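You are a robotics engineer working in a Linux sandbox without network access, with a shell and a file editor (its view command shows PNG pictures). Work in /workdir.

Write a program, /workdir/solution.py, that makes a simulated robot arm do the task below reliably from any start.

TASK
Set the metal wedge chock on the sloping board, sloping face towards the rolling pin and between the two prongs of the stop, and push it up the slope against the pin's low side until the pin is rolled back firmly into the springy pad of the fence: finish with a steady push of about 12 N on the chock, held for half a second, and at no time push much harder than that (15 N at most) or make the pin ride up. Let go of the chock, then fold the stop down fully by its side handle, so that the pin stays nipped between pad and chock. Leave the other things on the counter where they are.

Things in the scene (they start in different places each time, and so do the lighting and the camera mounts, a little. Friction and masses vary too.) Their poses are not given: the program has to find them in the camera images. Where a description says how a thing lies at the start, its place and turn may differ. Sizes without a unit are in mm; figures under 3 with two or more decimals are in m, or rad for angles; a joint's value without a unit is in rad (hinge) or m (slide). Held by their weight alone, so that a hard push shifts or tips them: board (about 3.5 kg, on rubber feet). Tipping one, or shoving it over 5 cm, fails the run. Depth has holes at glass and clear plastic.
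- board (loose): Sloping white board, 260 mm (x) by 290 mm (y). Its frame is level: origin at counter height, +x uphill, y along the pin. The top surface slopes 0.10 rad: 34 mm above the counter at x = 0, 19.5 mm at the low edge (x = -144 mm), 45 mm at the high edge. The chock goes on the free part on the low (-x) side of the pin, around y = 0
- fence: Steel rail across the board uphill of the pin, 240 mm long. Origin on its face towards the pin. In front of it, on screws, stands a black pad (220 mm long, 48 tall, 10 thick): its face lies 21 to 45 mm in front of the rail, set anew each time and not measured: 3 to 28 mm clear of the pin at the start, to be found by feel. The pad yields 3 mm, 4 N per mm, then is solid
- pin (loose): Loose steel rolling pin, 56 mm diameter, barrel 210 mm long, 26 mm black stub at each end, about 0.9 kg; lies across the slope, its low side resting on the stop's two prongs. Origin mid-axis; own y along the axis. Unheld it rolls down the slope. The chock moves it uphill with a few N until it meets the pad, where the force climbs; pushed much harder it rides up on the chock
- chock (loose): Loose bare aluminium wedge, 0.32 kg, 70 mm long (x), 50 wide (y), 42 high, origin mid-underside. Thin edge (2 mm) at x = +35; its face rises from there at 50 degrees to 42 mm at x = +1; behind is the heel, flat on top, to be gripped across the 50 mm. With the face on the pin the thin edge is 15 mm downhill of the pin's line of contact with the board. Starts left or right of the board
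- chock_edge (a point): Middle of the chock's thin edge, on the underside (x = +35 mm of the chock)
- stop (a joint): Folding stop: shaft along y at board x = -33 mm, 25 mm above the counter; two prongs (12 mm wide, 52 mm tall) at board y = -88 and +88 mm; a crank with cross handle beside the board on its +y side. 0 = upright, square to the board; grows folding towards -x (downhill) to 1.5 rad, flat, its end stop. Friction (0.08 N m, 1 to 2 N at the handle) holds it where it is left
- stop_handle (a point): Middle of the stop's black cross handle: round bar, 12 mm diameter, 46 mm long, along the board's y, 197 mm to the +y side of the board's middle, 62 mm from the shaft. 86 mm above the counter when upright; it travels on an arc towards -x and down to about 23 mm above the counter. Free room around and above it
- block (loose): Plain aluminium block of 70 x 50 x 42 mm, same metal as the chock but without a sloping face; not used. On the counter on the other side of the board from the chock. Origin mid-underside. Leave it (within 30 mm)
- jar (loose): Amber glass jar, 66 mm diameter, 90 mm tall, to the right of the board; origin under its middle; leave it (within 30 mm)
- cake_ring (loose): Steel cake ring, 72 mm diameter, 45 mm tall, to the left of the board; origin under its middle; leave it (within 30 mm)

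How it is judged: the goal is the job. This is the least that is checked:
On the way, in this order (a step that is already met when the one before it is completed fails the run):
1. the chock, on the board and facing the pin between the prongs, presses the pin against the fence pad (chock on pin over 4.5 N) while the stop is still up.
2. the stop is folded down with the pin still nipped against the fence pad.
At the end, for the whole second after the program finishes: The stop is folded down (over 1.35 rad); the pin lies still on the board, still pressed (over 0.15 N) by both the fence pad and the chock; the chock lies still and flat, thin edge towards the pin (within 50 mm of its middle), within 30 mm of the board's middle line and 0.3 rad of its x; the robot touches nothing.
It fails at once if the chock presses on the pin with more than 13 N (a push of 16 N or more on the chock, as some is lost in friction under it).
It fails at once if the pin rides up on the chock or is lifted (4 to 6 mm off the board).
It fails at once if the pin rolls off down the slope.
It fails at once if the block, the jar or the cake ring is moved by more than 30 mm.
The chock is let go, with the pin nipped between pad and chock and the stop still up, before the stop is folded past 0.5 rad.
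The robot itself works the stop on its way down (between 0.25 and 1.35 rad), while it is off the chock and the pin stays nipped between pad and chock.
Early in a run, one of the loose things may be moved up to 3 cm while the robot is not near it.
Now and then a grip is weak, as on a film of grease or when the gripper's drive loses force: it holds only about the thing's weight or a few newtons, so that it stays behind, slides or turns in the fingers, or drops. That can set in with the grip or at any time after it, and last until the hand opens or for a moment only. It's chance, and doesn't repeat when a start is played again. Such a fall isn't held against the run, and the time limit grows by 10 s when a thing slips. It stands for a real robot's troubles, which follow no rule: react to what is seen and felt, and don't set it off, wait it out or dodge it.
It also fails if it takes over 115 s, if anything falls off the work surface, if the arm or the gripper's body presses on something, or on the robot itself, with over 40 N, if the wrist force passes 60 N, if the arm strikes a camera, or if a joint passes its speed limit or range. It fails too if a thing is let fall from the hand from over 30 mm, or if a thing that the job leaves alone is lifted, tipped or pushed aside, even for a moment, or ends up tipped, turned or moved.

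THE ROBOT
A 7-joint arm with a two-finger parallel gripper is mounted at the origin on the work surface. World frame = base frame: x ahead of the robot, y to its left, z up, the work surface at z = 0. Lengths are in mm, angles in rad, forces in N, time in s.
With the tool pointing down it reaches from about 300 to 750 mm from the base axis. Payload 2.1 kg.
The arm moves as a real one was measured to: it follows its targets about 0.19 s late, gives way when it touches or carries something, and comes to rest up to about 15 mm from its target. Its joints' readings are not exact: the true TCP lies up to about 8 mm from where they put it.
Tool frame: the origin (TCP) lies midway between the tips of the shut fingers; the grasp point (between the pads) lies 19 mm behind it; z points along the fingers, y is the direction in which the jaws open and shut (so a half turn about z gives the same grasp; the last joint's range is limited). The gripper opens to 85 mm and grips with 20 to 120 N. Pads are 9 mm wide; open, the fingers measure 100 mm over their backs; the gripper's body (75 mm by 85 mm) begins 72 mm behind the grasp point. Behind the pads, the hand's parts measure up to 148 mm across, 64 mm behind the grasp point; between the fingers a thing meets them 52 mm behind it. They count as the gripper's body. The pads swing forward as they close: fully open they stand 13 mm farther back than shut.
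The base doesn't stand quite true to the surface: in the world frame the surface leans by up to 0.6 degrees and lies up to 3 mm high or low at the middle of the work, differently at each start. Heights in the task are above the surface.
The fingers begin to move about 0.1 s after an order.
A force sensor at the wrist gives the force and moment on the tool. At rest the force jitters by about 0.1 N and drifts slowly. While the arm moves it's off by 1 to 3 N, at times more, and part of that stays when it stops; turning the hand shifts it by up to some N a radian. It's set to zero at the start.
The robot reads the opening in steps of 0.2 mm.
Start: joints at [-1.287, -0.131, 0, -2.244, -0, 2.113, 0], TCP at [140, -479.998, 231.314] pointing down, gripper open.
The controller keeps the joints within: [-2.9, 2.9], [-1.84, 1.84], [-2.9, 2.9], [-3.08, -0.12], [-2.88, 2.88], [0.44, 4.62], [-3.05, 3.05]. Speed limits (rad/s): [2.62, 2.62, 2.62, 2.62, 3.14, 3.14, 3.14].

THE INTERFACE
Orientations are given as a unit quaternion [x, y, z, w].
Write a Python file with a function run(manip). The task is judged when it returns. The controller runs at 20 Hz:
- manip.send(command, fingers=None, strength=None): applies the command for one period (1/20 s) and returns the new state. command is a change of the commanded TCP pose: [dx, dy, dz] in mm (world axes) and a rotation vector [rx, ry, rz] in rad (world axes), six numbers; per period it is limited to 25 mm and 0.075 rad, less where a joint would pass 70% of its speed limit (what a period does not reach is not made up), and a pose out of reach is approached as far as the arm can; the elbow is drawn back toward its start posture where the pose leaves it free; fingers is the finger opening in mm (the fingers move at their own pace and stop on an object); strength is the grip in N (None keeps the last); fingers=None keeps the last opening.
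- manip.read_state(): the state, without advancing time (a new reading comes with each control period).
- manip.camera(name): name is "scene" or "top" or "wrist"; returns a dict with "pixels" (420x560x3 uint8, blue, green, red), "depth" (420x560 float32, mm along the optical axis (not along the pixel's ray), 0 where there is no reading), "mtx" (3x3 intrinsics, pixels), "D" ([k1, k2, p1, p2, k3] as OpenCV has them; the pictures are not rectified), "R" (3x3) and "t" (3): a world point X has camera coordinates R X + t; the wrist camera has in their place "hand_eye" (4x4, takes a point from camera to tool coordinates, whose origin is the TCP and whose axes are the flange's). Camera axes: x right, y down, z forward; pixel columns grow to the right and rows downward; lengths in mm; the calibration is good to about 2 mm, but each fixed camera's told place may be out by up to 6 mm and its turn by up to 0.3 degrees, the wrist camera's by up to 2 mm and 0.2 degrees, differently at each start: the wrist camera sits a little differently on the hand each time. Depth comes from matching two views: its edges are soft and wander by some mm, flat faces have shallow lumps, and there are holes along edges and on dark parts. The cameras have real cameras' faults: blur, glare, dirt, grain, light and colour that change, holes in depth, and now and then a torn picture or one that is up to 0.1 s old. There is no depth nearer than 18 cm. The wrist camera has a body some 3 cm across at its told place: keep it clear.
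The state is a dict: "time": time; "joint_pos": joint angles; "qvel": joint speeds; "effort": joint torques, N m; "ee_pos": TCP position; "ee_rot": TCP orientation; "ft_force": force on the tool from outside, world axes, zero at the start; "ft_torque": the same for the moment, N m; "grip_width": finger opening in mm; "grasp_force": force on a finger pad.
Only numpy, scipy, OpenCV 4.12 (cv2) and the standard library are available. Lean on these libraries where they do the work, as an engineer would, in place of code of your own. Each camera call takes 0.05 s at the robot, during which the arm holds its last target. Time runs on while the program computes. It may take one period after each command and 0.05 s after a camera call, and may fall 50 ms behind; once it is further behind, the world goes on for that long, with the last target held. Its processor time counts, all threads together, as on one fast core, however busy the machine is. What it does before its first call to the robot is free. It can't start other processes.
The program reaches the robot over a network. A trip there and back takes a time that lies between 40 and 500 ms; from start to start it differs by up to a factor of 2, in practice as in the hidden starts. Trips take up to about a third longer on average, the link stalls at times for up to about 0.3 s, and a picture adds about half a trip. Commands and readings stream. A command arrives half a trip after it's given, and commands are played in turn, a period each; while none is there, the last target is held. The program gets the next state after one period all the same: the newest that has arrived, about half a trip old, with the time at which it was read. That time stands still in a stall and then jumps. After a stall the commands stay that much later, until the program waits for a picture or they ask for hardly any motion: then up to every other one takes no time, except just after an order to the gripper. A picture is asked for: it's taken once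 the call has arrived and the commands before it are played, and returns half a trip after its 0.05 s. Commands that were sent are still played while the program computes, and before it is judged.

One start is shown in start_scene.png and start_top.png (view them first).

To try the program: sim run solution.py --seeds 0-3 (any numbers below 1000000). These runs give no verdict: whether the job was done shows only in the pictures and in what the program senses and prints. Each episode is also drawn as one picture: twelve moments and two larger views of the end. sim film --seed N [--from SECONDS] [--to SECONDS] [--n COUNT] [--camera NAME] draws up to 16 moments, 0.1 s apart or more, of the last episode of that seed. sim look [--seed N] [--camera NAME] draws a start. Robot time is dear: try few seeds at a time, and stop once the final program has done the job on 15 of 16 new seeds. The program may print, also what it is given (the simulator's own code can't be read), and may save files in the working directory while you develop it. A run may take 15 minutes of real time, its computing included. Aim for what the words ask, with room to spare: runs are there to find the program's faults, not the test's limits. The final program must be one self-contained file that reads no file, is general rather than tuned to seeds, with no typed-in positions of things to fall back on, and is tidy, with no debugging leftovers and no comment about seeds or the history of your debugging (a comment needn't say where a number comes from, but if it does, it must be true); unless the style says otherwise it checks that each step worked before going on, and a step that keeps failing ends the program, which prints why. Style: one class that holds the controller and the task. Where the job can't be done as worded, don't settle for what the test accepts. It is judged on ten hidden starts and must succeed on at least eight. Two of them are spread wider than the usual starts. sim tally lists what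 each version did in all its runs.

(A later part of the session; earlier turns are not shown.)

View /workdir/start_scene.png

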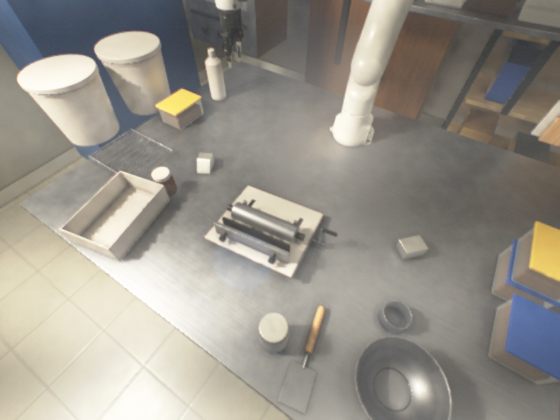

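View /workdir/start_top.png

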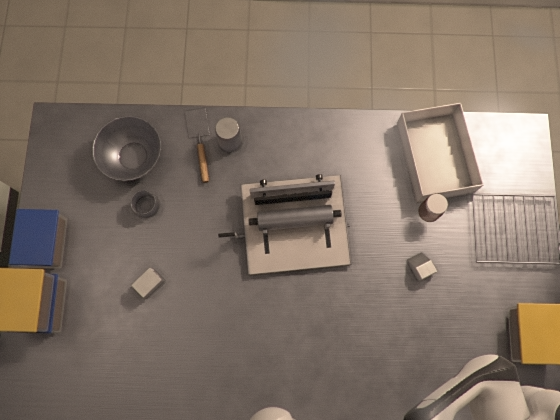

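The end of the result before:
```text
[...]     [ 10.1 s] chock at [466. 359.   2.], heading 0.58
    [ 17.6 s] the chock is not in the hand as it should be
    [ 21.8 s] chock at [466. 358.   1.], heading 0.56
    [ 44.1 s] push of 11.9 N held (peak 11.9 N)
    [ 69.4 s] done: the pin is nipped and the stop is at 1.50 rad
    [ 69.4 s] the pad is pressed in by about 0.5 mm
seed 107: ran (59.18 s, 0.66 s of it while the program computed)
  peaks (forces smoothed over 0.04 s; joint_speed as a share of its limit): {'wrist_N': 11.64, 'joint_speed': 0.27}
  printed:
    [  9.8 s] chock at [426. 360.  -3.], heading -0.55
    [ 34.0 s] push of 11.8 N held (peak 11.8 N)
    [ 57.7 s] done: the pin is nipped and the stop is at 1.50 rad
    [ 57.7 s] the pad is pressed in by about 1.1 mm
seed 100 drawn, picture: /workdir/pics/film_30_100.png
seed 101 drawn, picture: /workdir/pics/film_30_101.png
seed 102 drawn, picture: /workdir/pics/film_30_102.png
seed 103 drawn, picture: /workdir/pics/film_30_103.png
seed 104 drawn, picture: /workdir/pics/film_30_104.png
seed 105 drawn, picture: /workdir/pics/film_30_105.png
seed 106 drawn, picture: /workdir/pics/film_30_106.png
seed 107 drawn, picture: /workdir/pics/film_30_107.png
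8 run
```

```bash
cd /workdir; sim run solution.py --seeds 108-115; cat > ends.py <<'E'
import cv2,glob,sys,numpy as np
ims=[]
for s in range(int(sys.argv[1]),int(sys.argv[1])+8):
    f=sorted(glob.glob(f'pics/film_*_{s}.png'))[-1]; im=cv2.imread(f); e=cv2.resize(im[675:],None,fx=.8,fy=.8,interpolation=cv2.INTER_AREA); cv2.putText(e,str(s),(5,40),0,.8,(0,0,255),2); ims.append(e)
cv2.imwrite(sys.argv[2],np.vstack([np.hstack(ims[i:i+2]) for i in range(0,8,2)]))
E
python3 ends.py 100 e1.png; python3 ends.py 108 e2.png
```

View /workdir/e1.png

View /workdir/e2.png

```text
seed 108: ran (60.84 s, 0.73 s of it while the program computed)
  peaks (forces smoothed over 0.04 s; joint_speed as a share of its limit): {'wrist_N': 11.66, 'joint_speed': 0.27}
  printed:
    [  9.3 s] chock at [414. 366.   3.], heading 0.15
    [ 34.2 s] push of 11.9 N held (peak 11.9 N)
    [ 59.2 s] done: the pin is nipped and the stop is at 1.51 rad
    [ 59.2 s] the pad is pressed in by about 1.2 mm
seed 109: ran (59.65 s, 0.73 s of it while the program computed)
  peaks (forces smoothed over 0.04 s; joint_speed as a share of its limit): {'wrist_N': 11.75, 'joint_speed': 0.26}
  printed:
    [  9.1 s] chock at [431. 382.  -3.], heading 0.21
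    [ 33.2 s] push of 11.8 N held (peak 11.9 N)
    [ 58.1 s] done: the pin is nipped and the stop is at 1.51 rad
    [ 58.1 s] the pad is pressed in by about 0.5 mm
seed 110: ran (56.98 s, 0.84 s of it while the program computed)
  peaks (forces smoothed over 0.04 s; joint_speed as a share of its limit): {'wrist_N': 11.79, 'joint_speed': 0.29}
  printed:
    [  7.5 s] chock at [ 470. -408.    1.], heading -0.51
    [ 31.6 s] push of 11.8 N held (peak 11.9 N)
    [ 55.4 s] done: the pin is nipped and the stop is at 1.51 rad
    [ 55.4 s] the pad is pressed in by about 0.4 mm
seed 111: ran (60.51 s, 0.74 s of it while the program computed)
  peaks (forces smoothed over 0.04 s; joint_speed as a share of its limit): {'wrist_N': 11.89, 'joint_speed': 0.27}
  printed:
    [  9.6 s] chock at [435. 383.   2.], heading -0.50
    [ 34.3 s] push of 11.7 N held (peak 11.9 N)
    [ 58.9 s] done: the pin is nipped and the stop is at 1.51 rad
    [ 58.9 s] the pad is pressed in by about 0.7 mm
seed 112: ran (59.94 s, 0.73 s of it while the program computed)
  peaks (forces smoothed over 0.04 s; joint_speed as a share of its limit): {'wrist_N': 12.23, 'joint_speed': 0.29}
  printed:
    [  9.7 s] chock at [439. 404.  -5.], heading 0.49
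    [ 33.6 s] push of 11.9 N held (peak 11.9 N)
    [ 58.4 s] done: the pin is nipped and the stop is at 1.51 rad
    [ 58.4 s] the pad is pressed in by about 1.1 mm
seed 113: ran (59.78 s, 0.67 s of it while the program computed)
  peaks (forces smoothed over 0.04 s; joint_speed as a share of its limit): {'wrist_N': 12.62, 'joint_speed': 0.29}
  printed:
    [  9.1 s] chock at [ 489. -397.    2.], heading -0.25
    [ 33.7 s] push of 11.9 N held (peak 11.9 N)
    [ 58.2 s] done: the pin is nipped and the stop is at 1.51 rad
    [ 58.2 s] the pad is pressed in by about 0.6 mm
seed 114: ran (71.03 s, 0.82 s of it while the program computed)
  peaks (forces smoothed over 0.04 s; joint_speed as a share of its limit): {'wrist_N': 12.03, 'joint_speed': 0.27}
  printed:
    [  9.6 s] chock at [ 499. -439.    0.], heading 0.39
    [ 16.5 s] the chock is not in the hand as it should be
    [ 20.1 s] chock at [ 502. -445.    0.], heading 0.37
    [ 44.9 s] push of 11.8 N held (peak 11.9 N)
    [ 69.5 s] done: the pin is nipped and the stop is at 1.51 rad
    [ 69.5 s] the pad is pressed in by about 1.1 mm
seed 115: ran (58.28 s, 0.69 s of it while the program computed)
  peaks (forces smoothed over 0.04 s; joint_speed as a share of its limit): {'wrist_N': 11.52, 'joint_speed': 0.27}
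  printed:
    [  9.2 s] chock at [419. 350.  -5.], heading 0.07
    [ 32.9 s] push of 11.7 N held (peak 11.9 N)
    [ 56.7 s] done: the pin is nipped and the stop is at 1.51 rad
    [ 56.7 s] the pad is pressed in by about 0.9 mm
seed 108 drawn, picture: /workdir/pics/film_38_108.png
seed 109 drawn, picture: /workdir/pics/film_38_109.png
seed 110 drawn, picture: /workdir/pics/film_38_110.png
seed 111 drawn, picture: /workdir/pics/film_38_111.png
seed 112 drawn, picture: /workdir/pics/film_38_112.png
seed 113 drawn, picture: /workdir/pics/film_38_113.png
seed 114 drawn, picture: /workdir/pics/film_38_114.png
seed 115 drawn, picture: /workdir/pics/film_38_115.png
8 run
```

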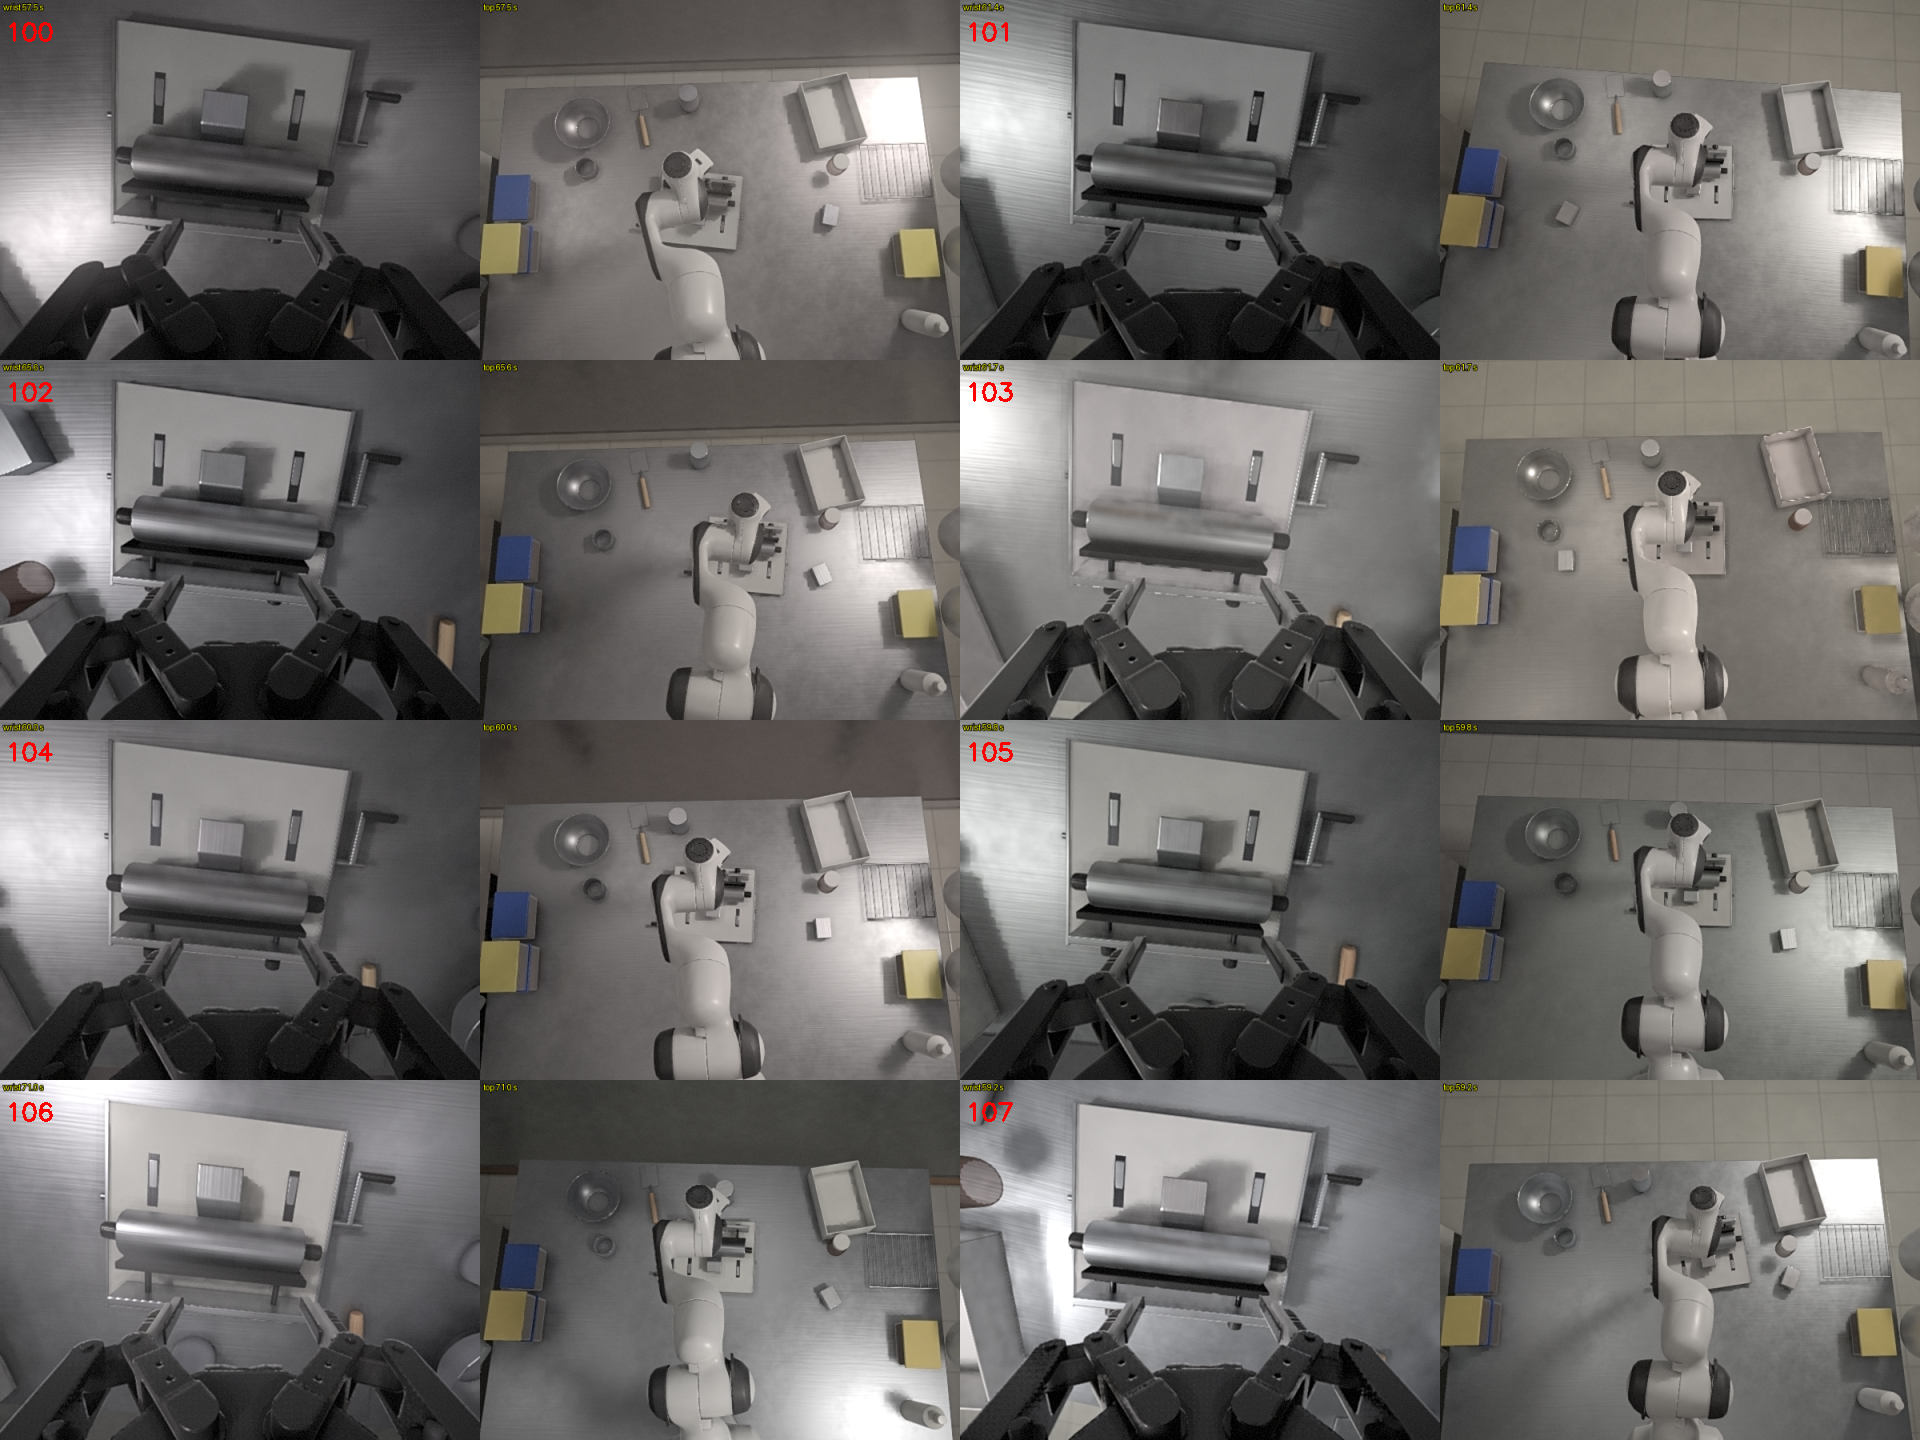

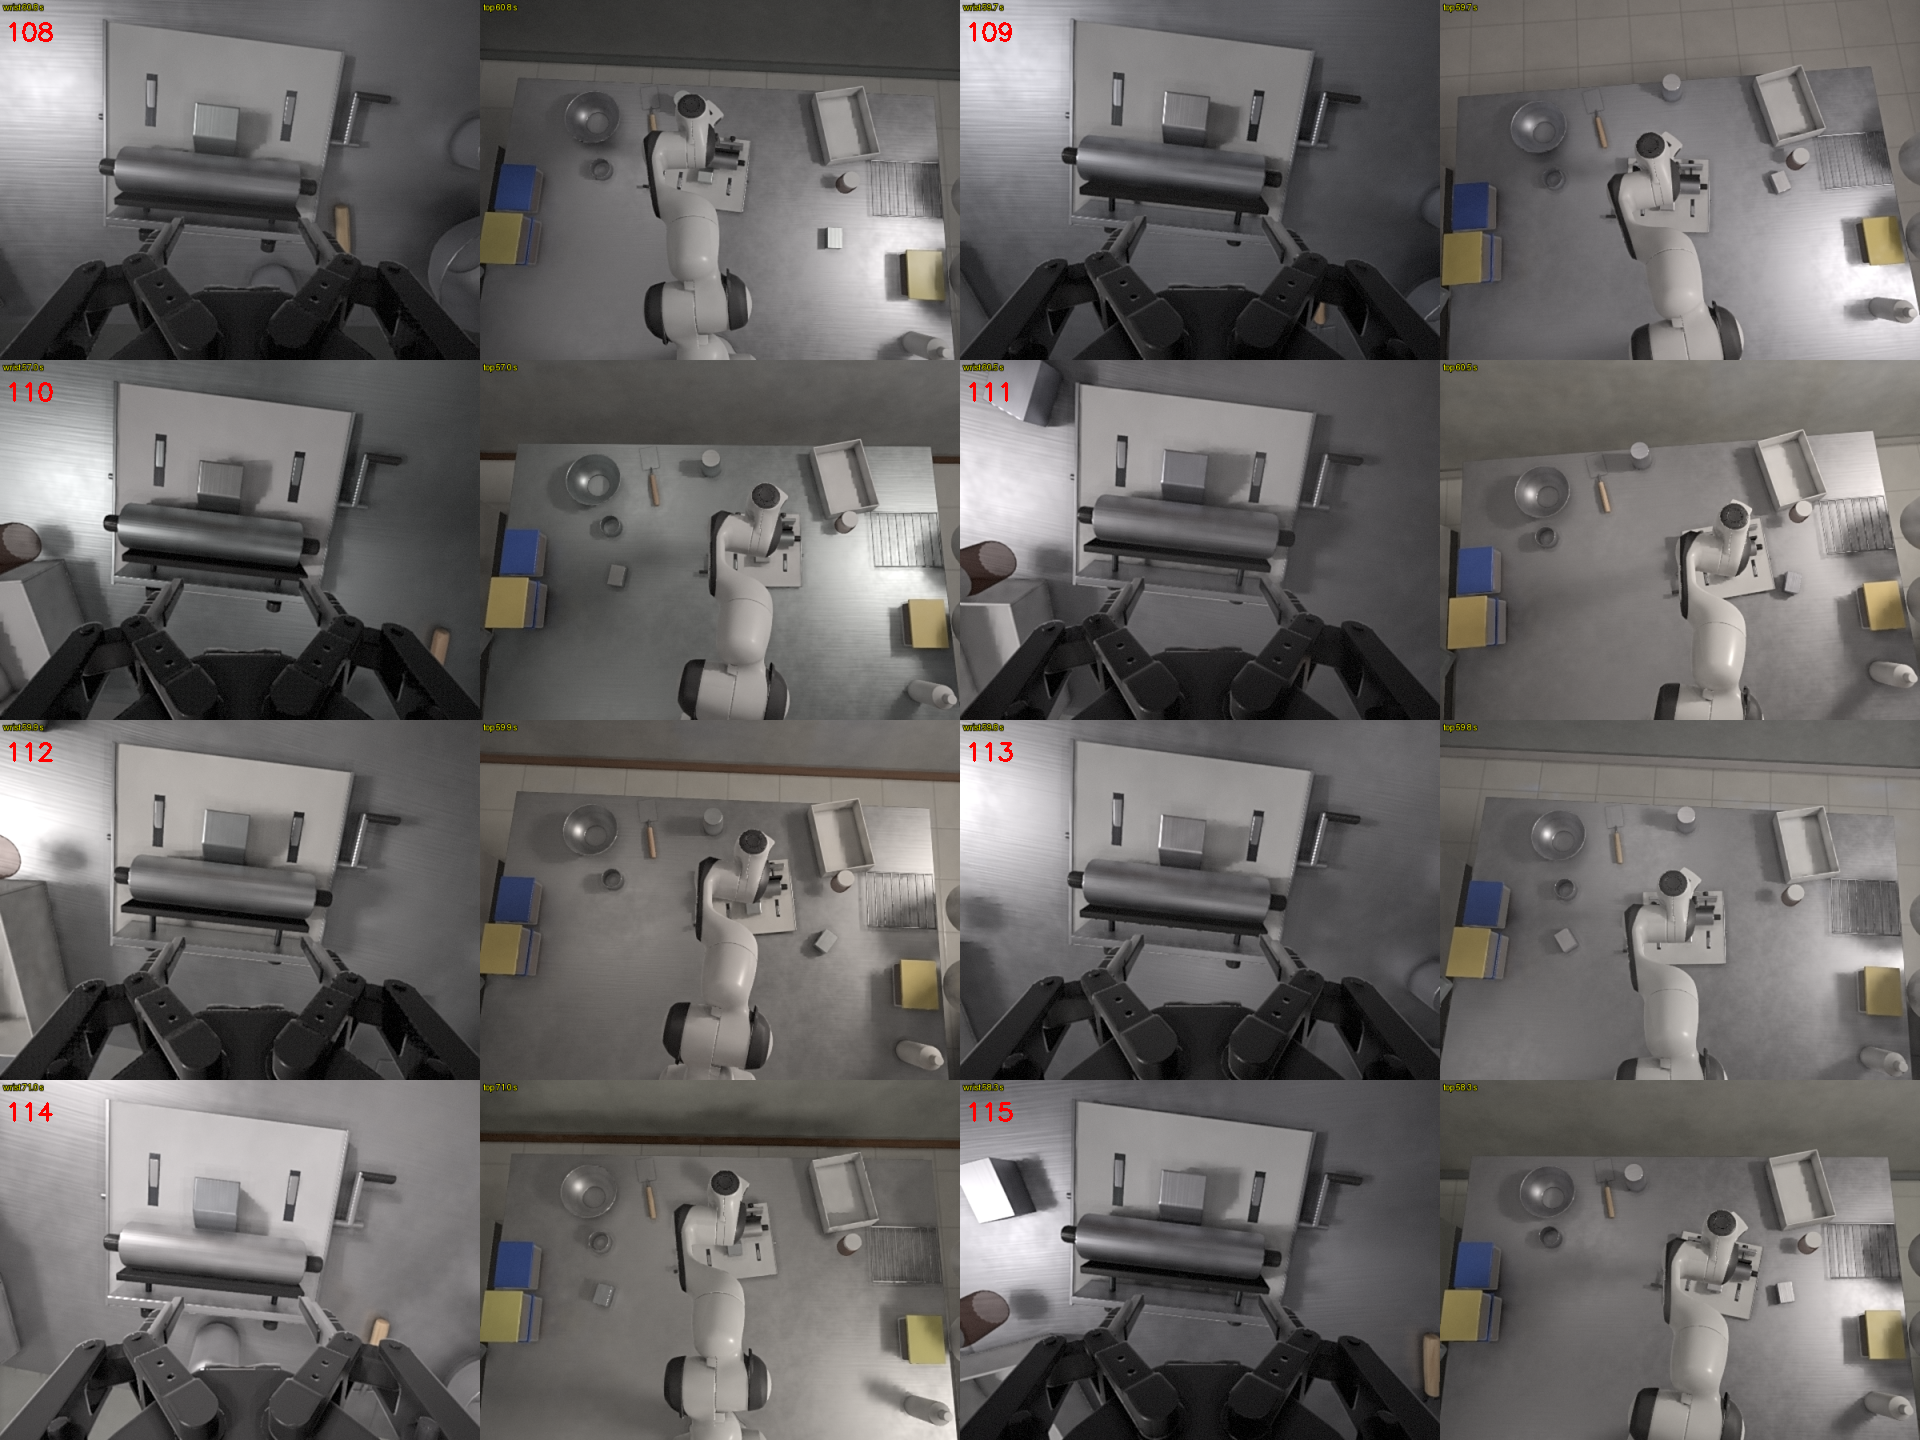

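```bash
cd /workdir; sim tally; a=$(sim film --seed 106 --from 14 --to 18.5 --n 8 --camera wrist|cut -d' ' -f2); b=$(sim film --seed 114 --from 13.5 --to 17.5 --n 8 --camera wrist|cut -d' ' -f2); c=$(sim film --seed 102 --from 7 --to 15 --n 4 --camera wrist|cut -d' ' -f2); python3 -c "
import cv2,numpy as np
im=[cv2.imread(f) for f in '$a $b $c'.split()]; cv2.imwrite('m.png',np.vstack([cv2.resize(i,(1200,i.shape[0]*1200//i.shape[1])) for i in im]))"; grep -n -i "seed\|open(\|pickle\|debug" solution.py; wc -l solution.py
```

View /workdir/m.png

```text
version 1, cap.py: 4 runs, on seeds 1-4; peak wrist force 0 N, highest fall 0 mm, largest shift of a thing to be left alone 0 mm
version 2, exp1.py: 2 runs, on seeds 1-2; peak wrist force 23 N, highest fall 0 mm, largest shift of a thing to be left alone 0 mm
version 3, dev.py: 1 runs, on seeds 1; peak wrist force 25 N, highest fall 0 mm, largest shift of a thing to be left alone 0 mm
version 4, dev.py: 2 runs, on seeds 2-3; peak wrist force 13 N, highest fall 0 mm, largest shift of a thing to be left alone 0 mm
version 5, dev.py: 4 runs, on seeds 4-7; peak wrist force 12 N, highest fall 1 mm, largest shift of a thing to be left alone 0 mm
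version 6, dev.py: 4 runs, on seeds 4,8-10; peak wrist force 12 N, highest fall 0 mm, largest shift of a thing to be left alone 0 mm
version 7, dev2.py: 2 runs, on seeds 11-12; peak wrist force 13 N, highest fall 10 mm, largest shift of a thing to be left alone 0 mm
version 8, dev2.py: 1 runs, on seeds 13; peak wrist force 12 N, highest fall 38 mm, largest shift of a thing to be left alone 0 mm
version 9, dev3.py: 1 runs, on seeds 14; peak wrist force 12 N, highest fall 14 mm, largest shift of a thing to be left alone 0 mm
version 10, dev2.py: 1 runs, on seeds 3; peak wrist force 13 N, highest fall 0 mm, largest shift of a thing to be left alone 0 mm
version 11, solution.py as it stands: 16 runs, on seeds 100-115; peak wrist force 13 N, highest fall 2 mm, largest shift of a thing to be left alone 0 mm
667 solution.py
```

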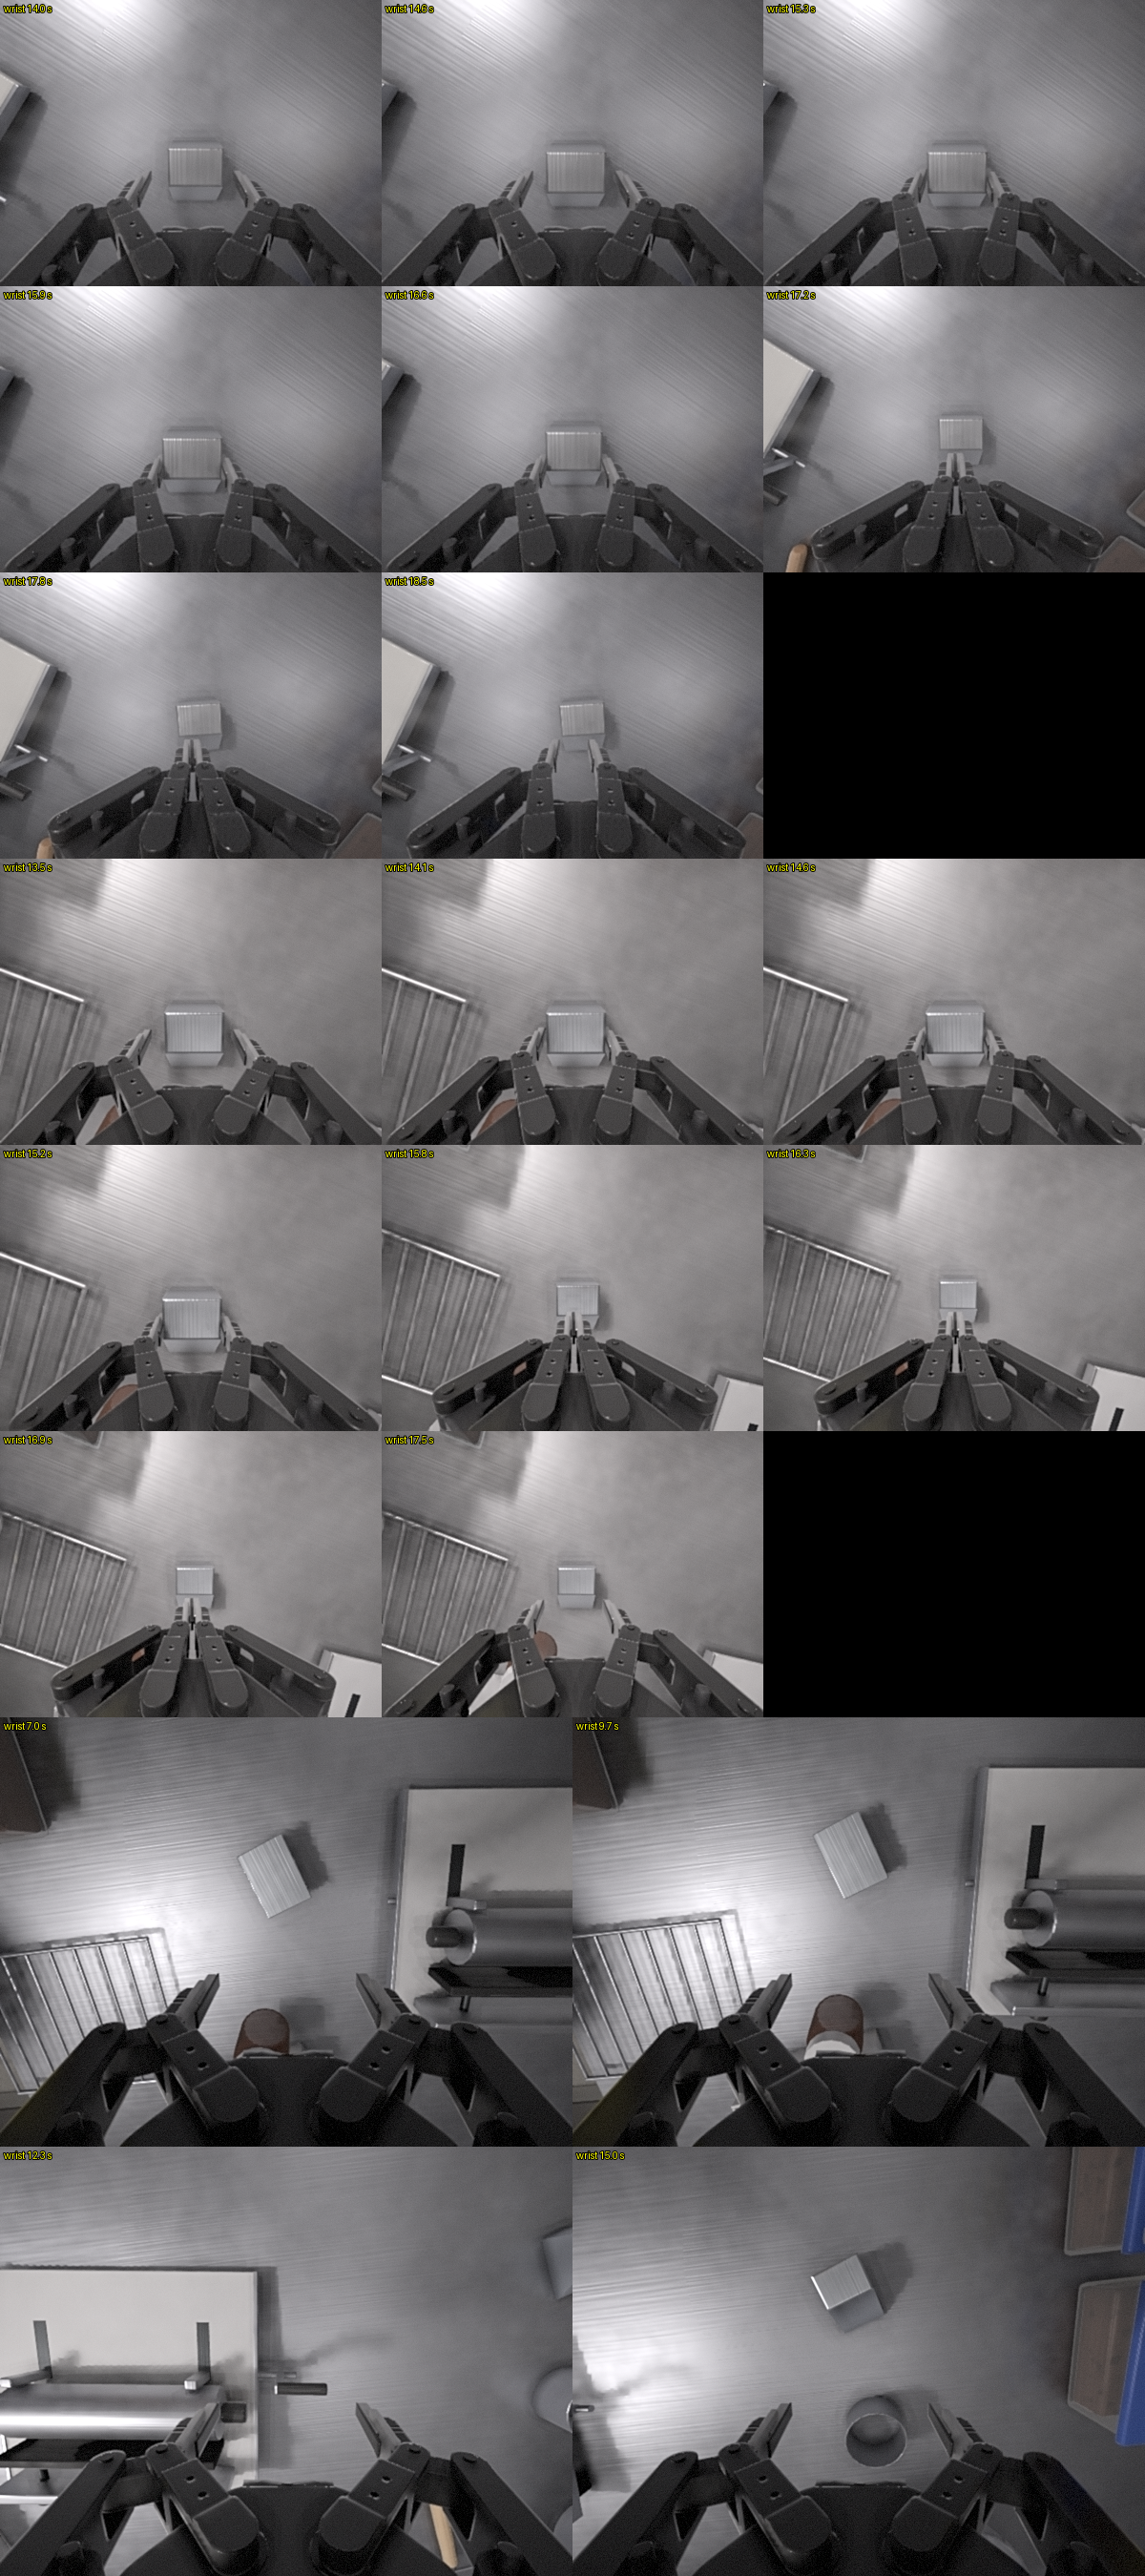

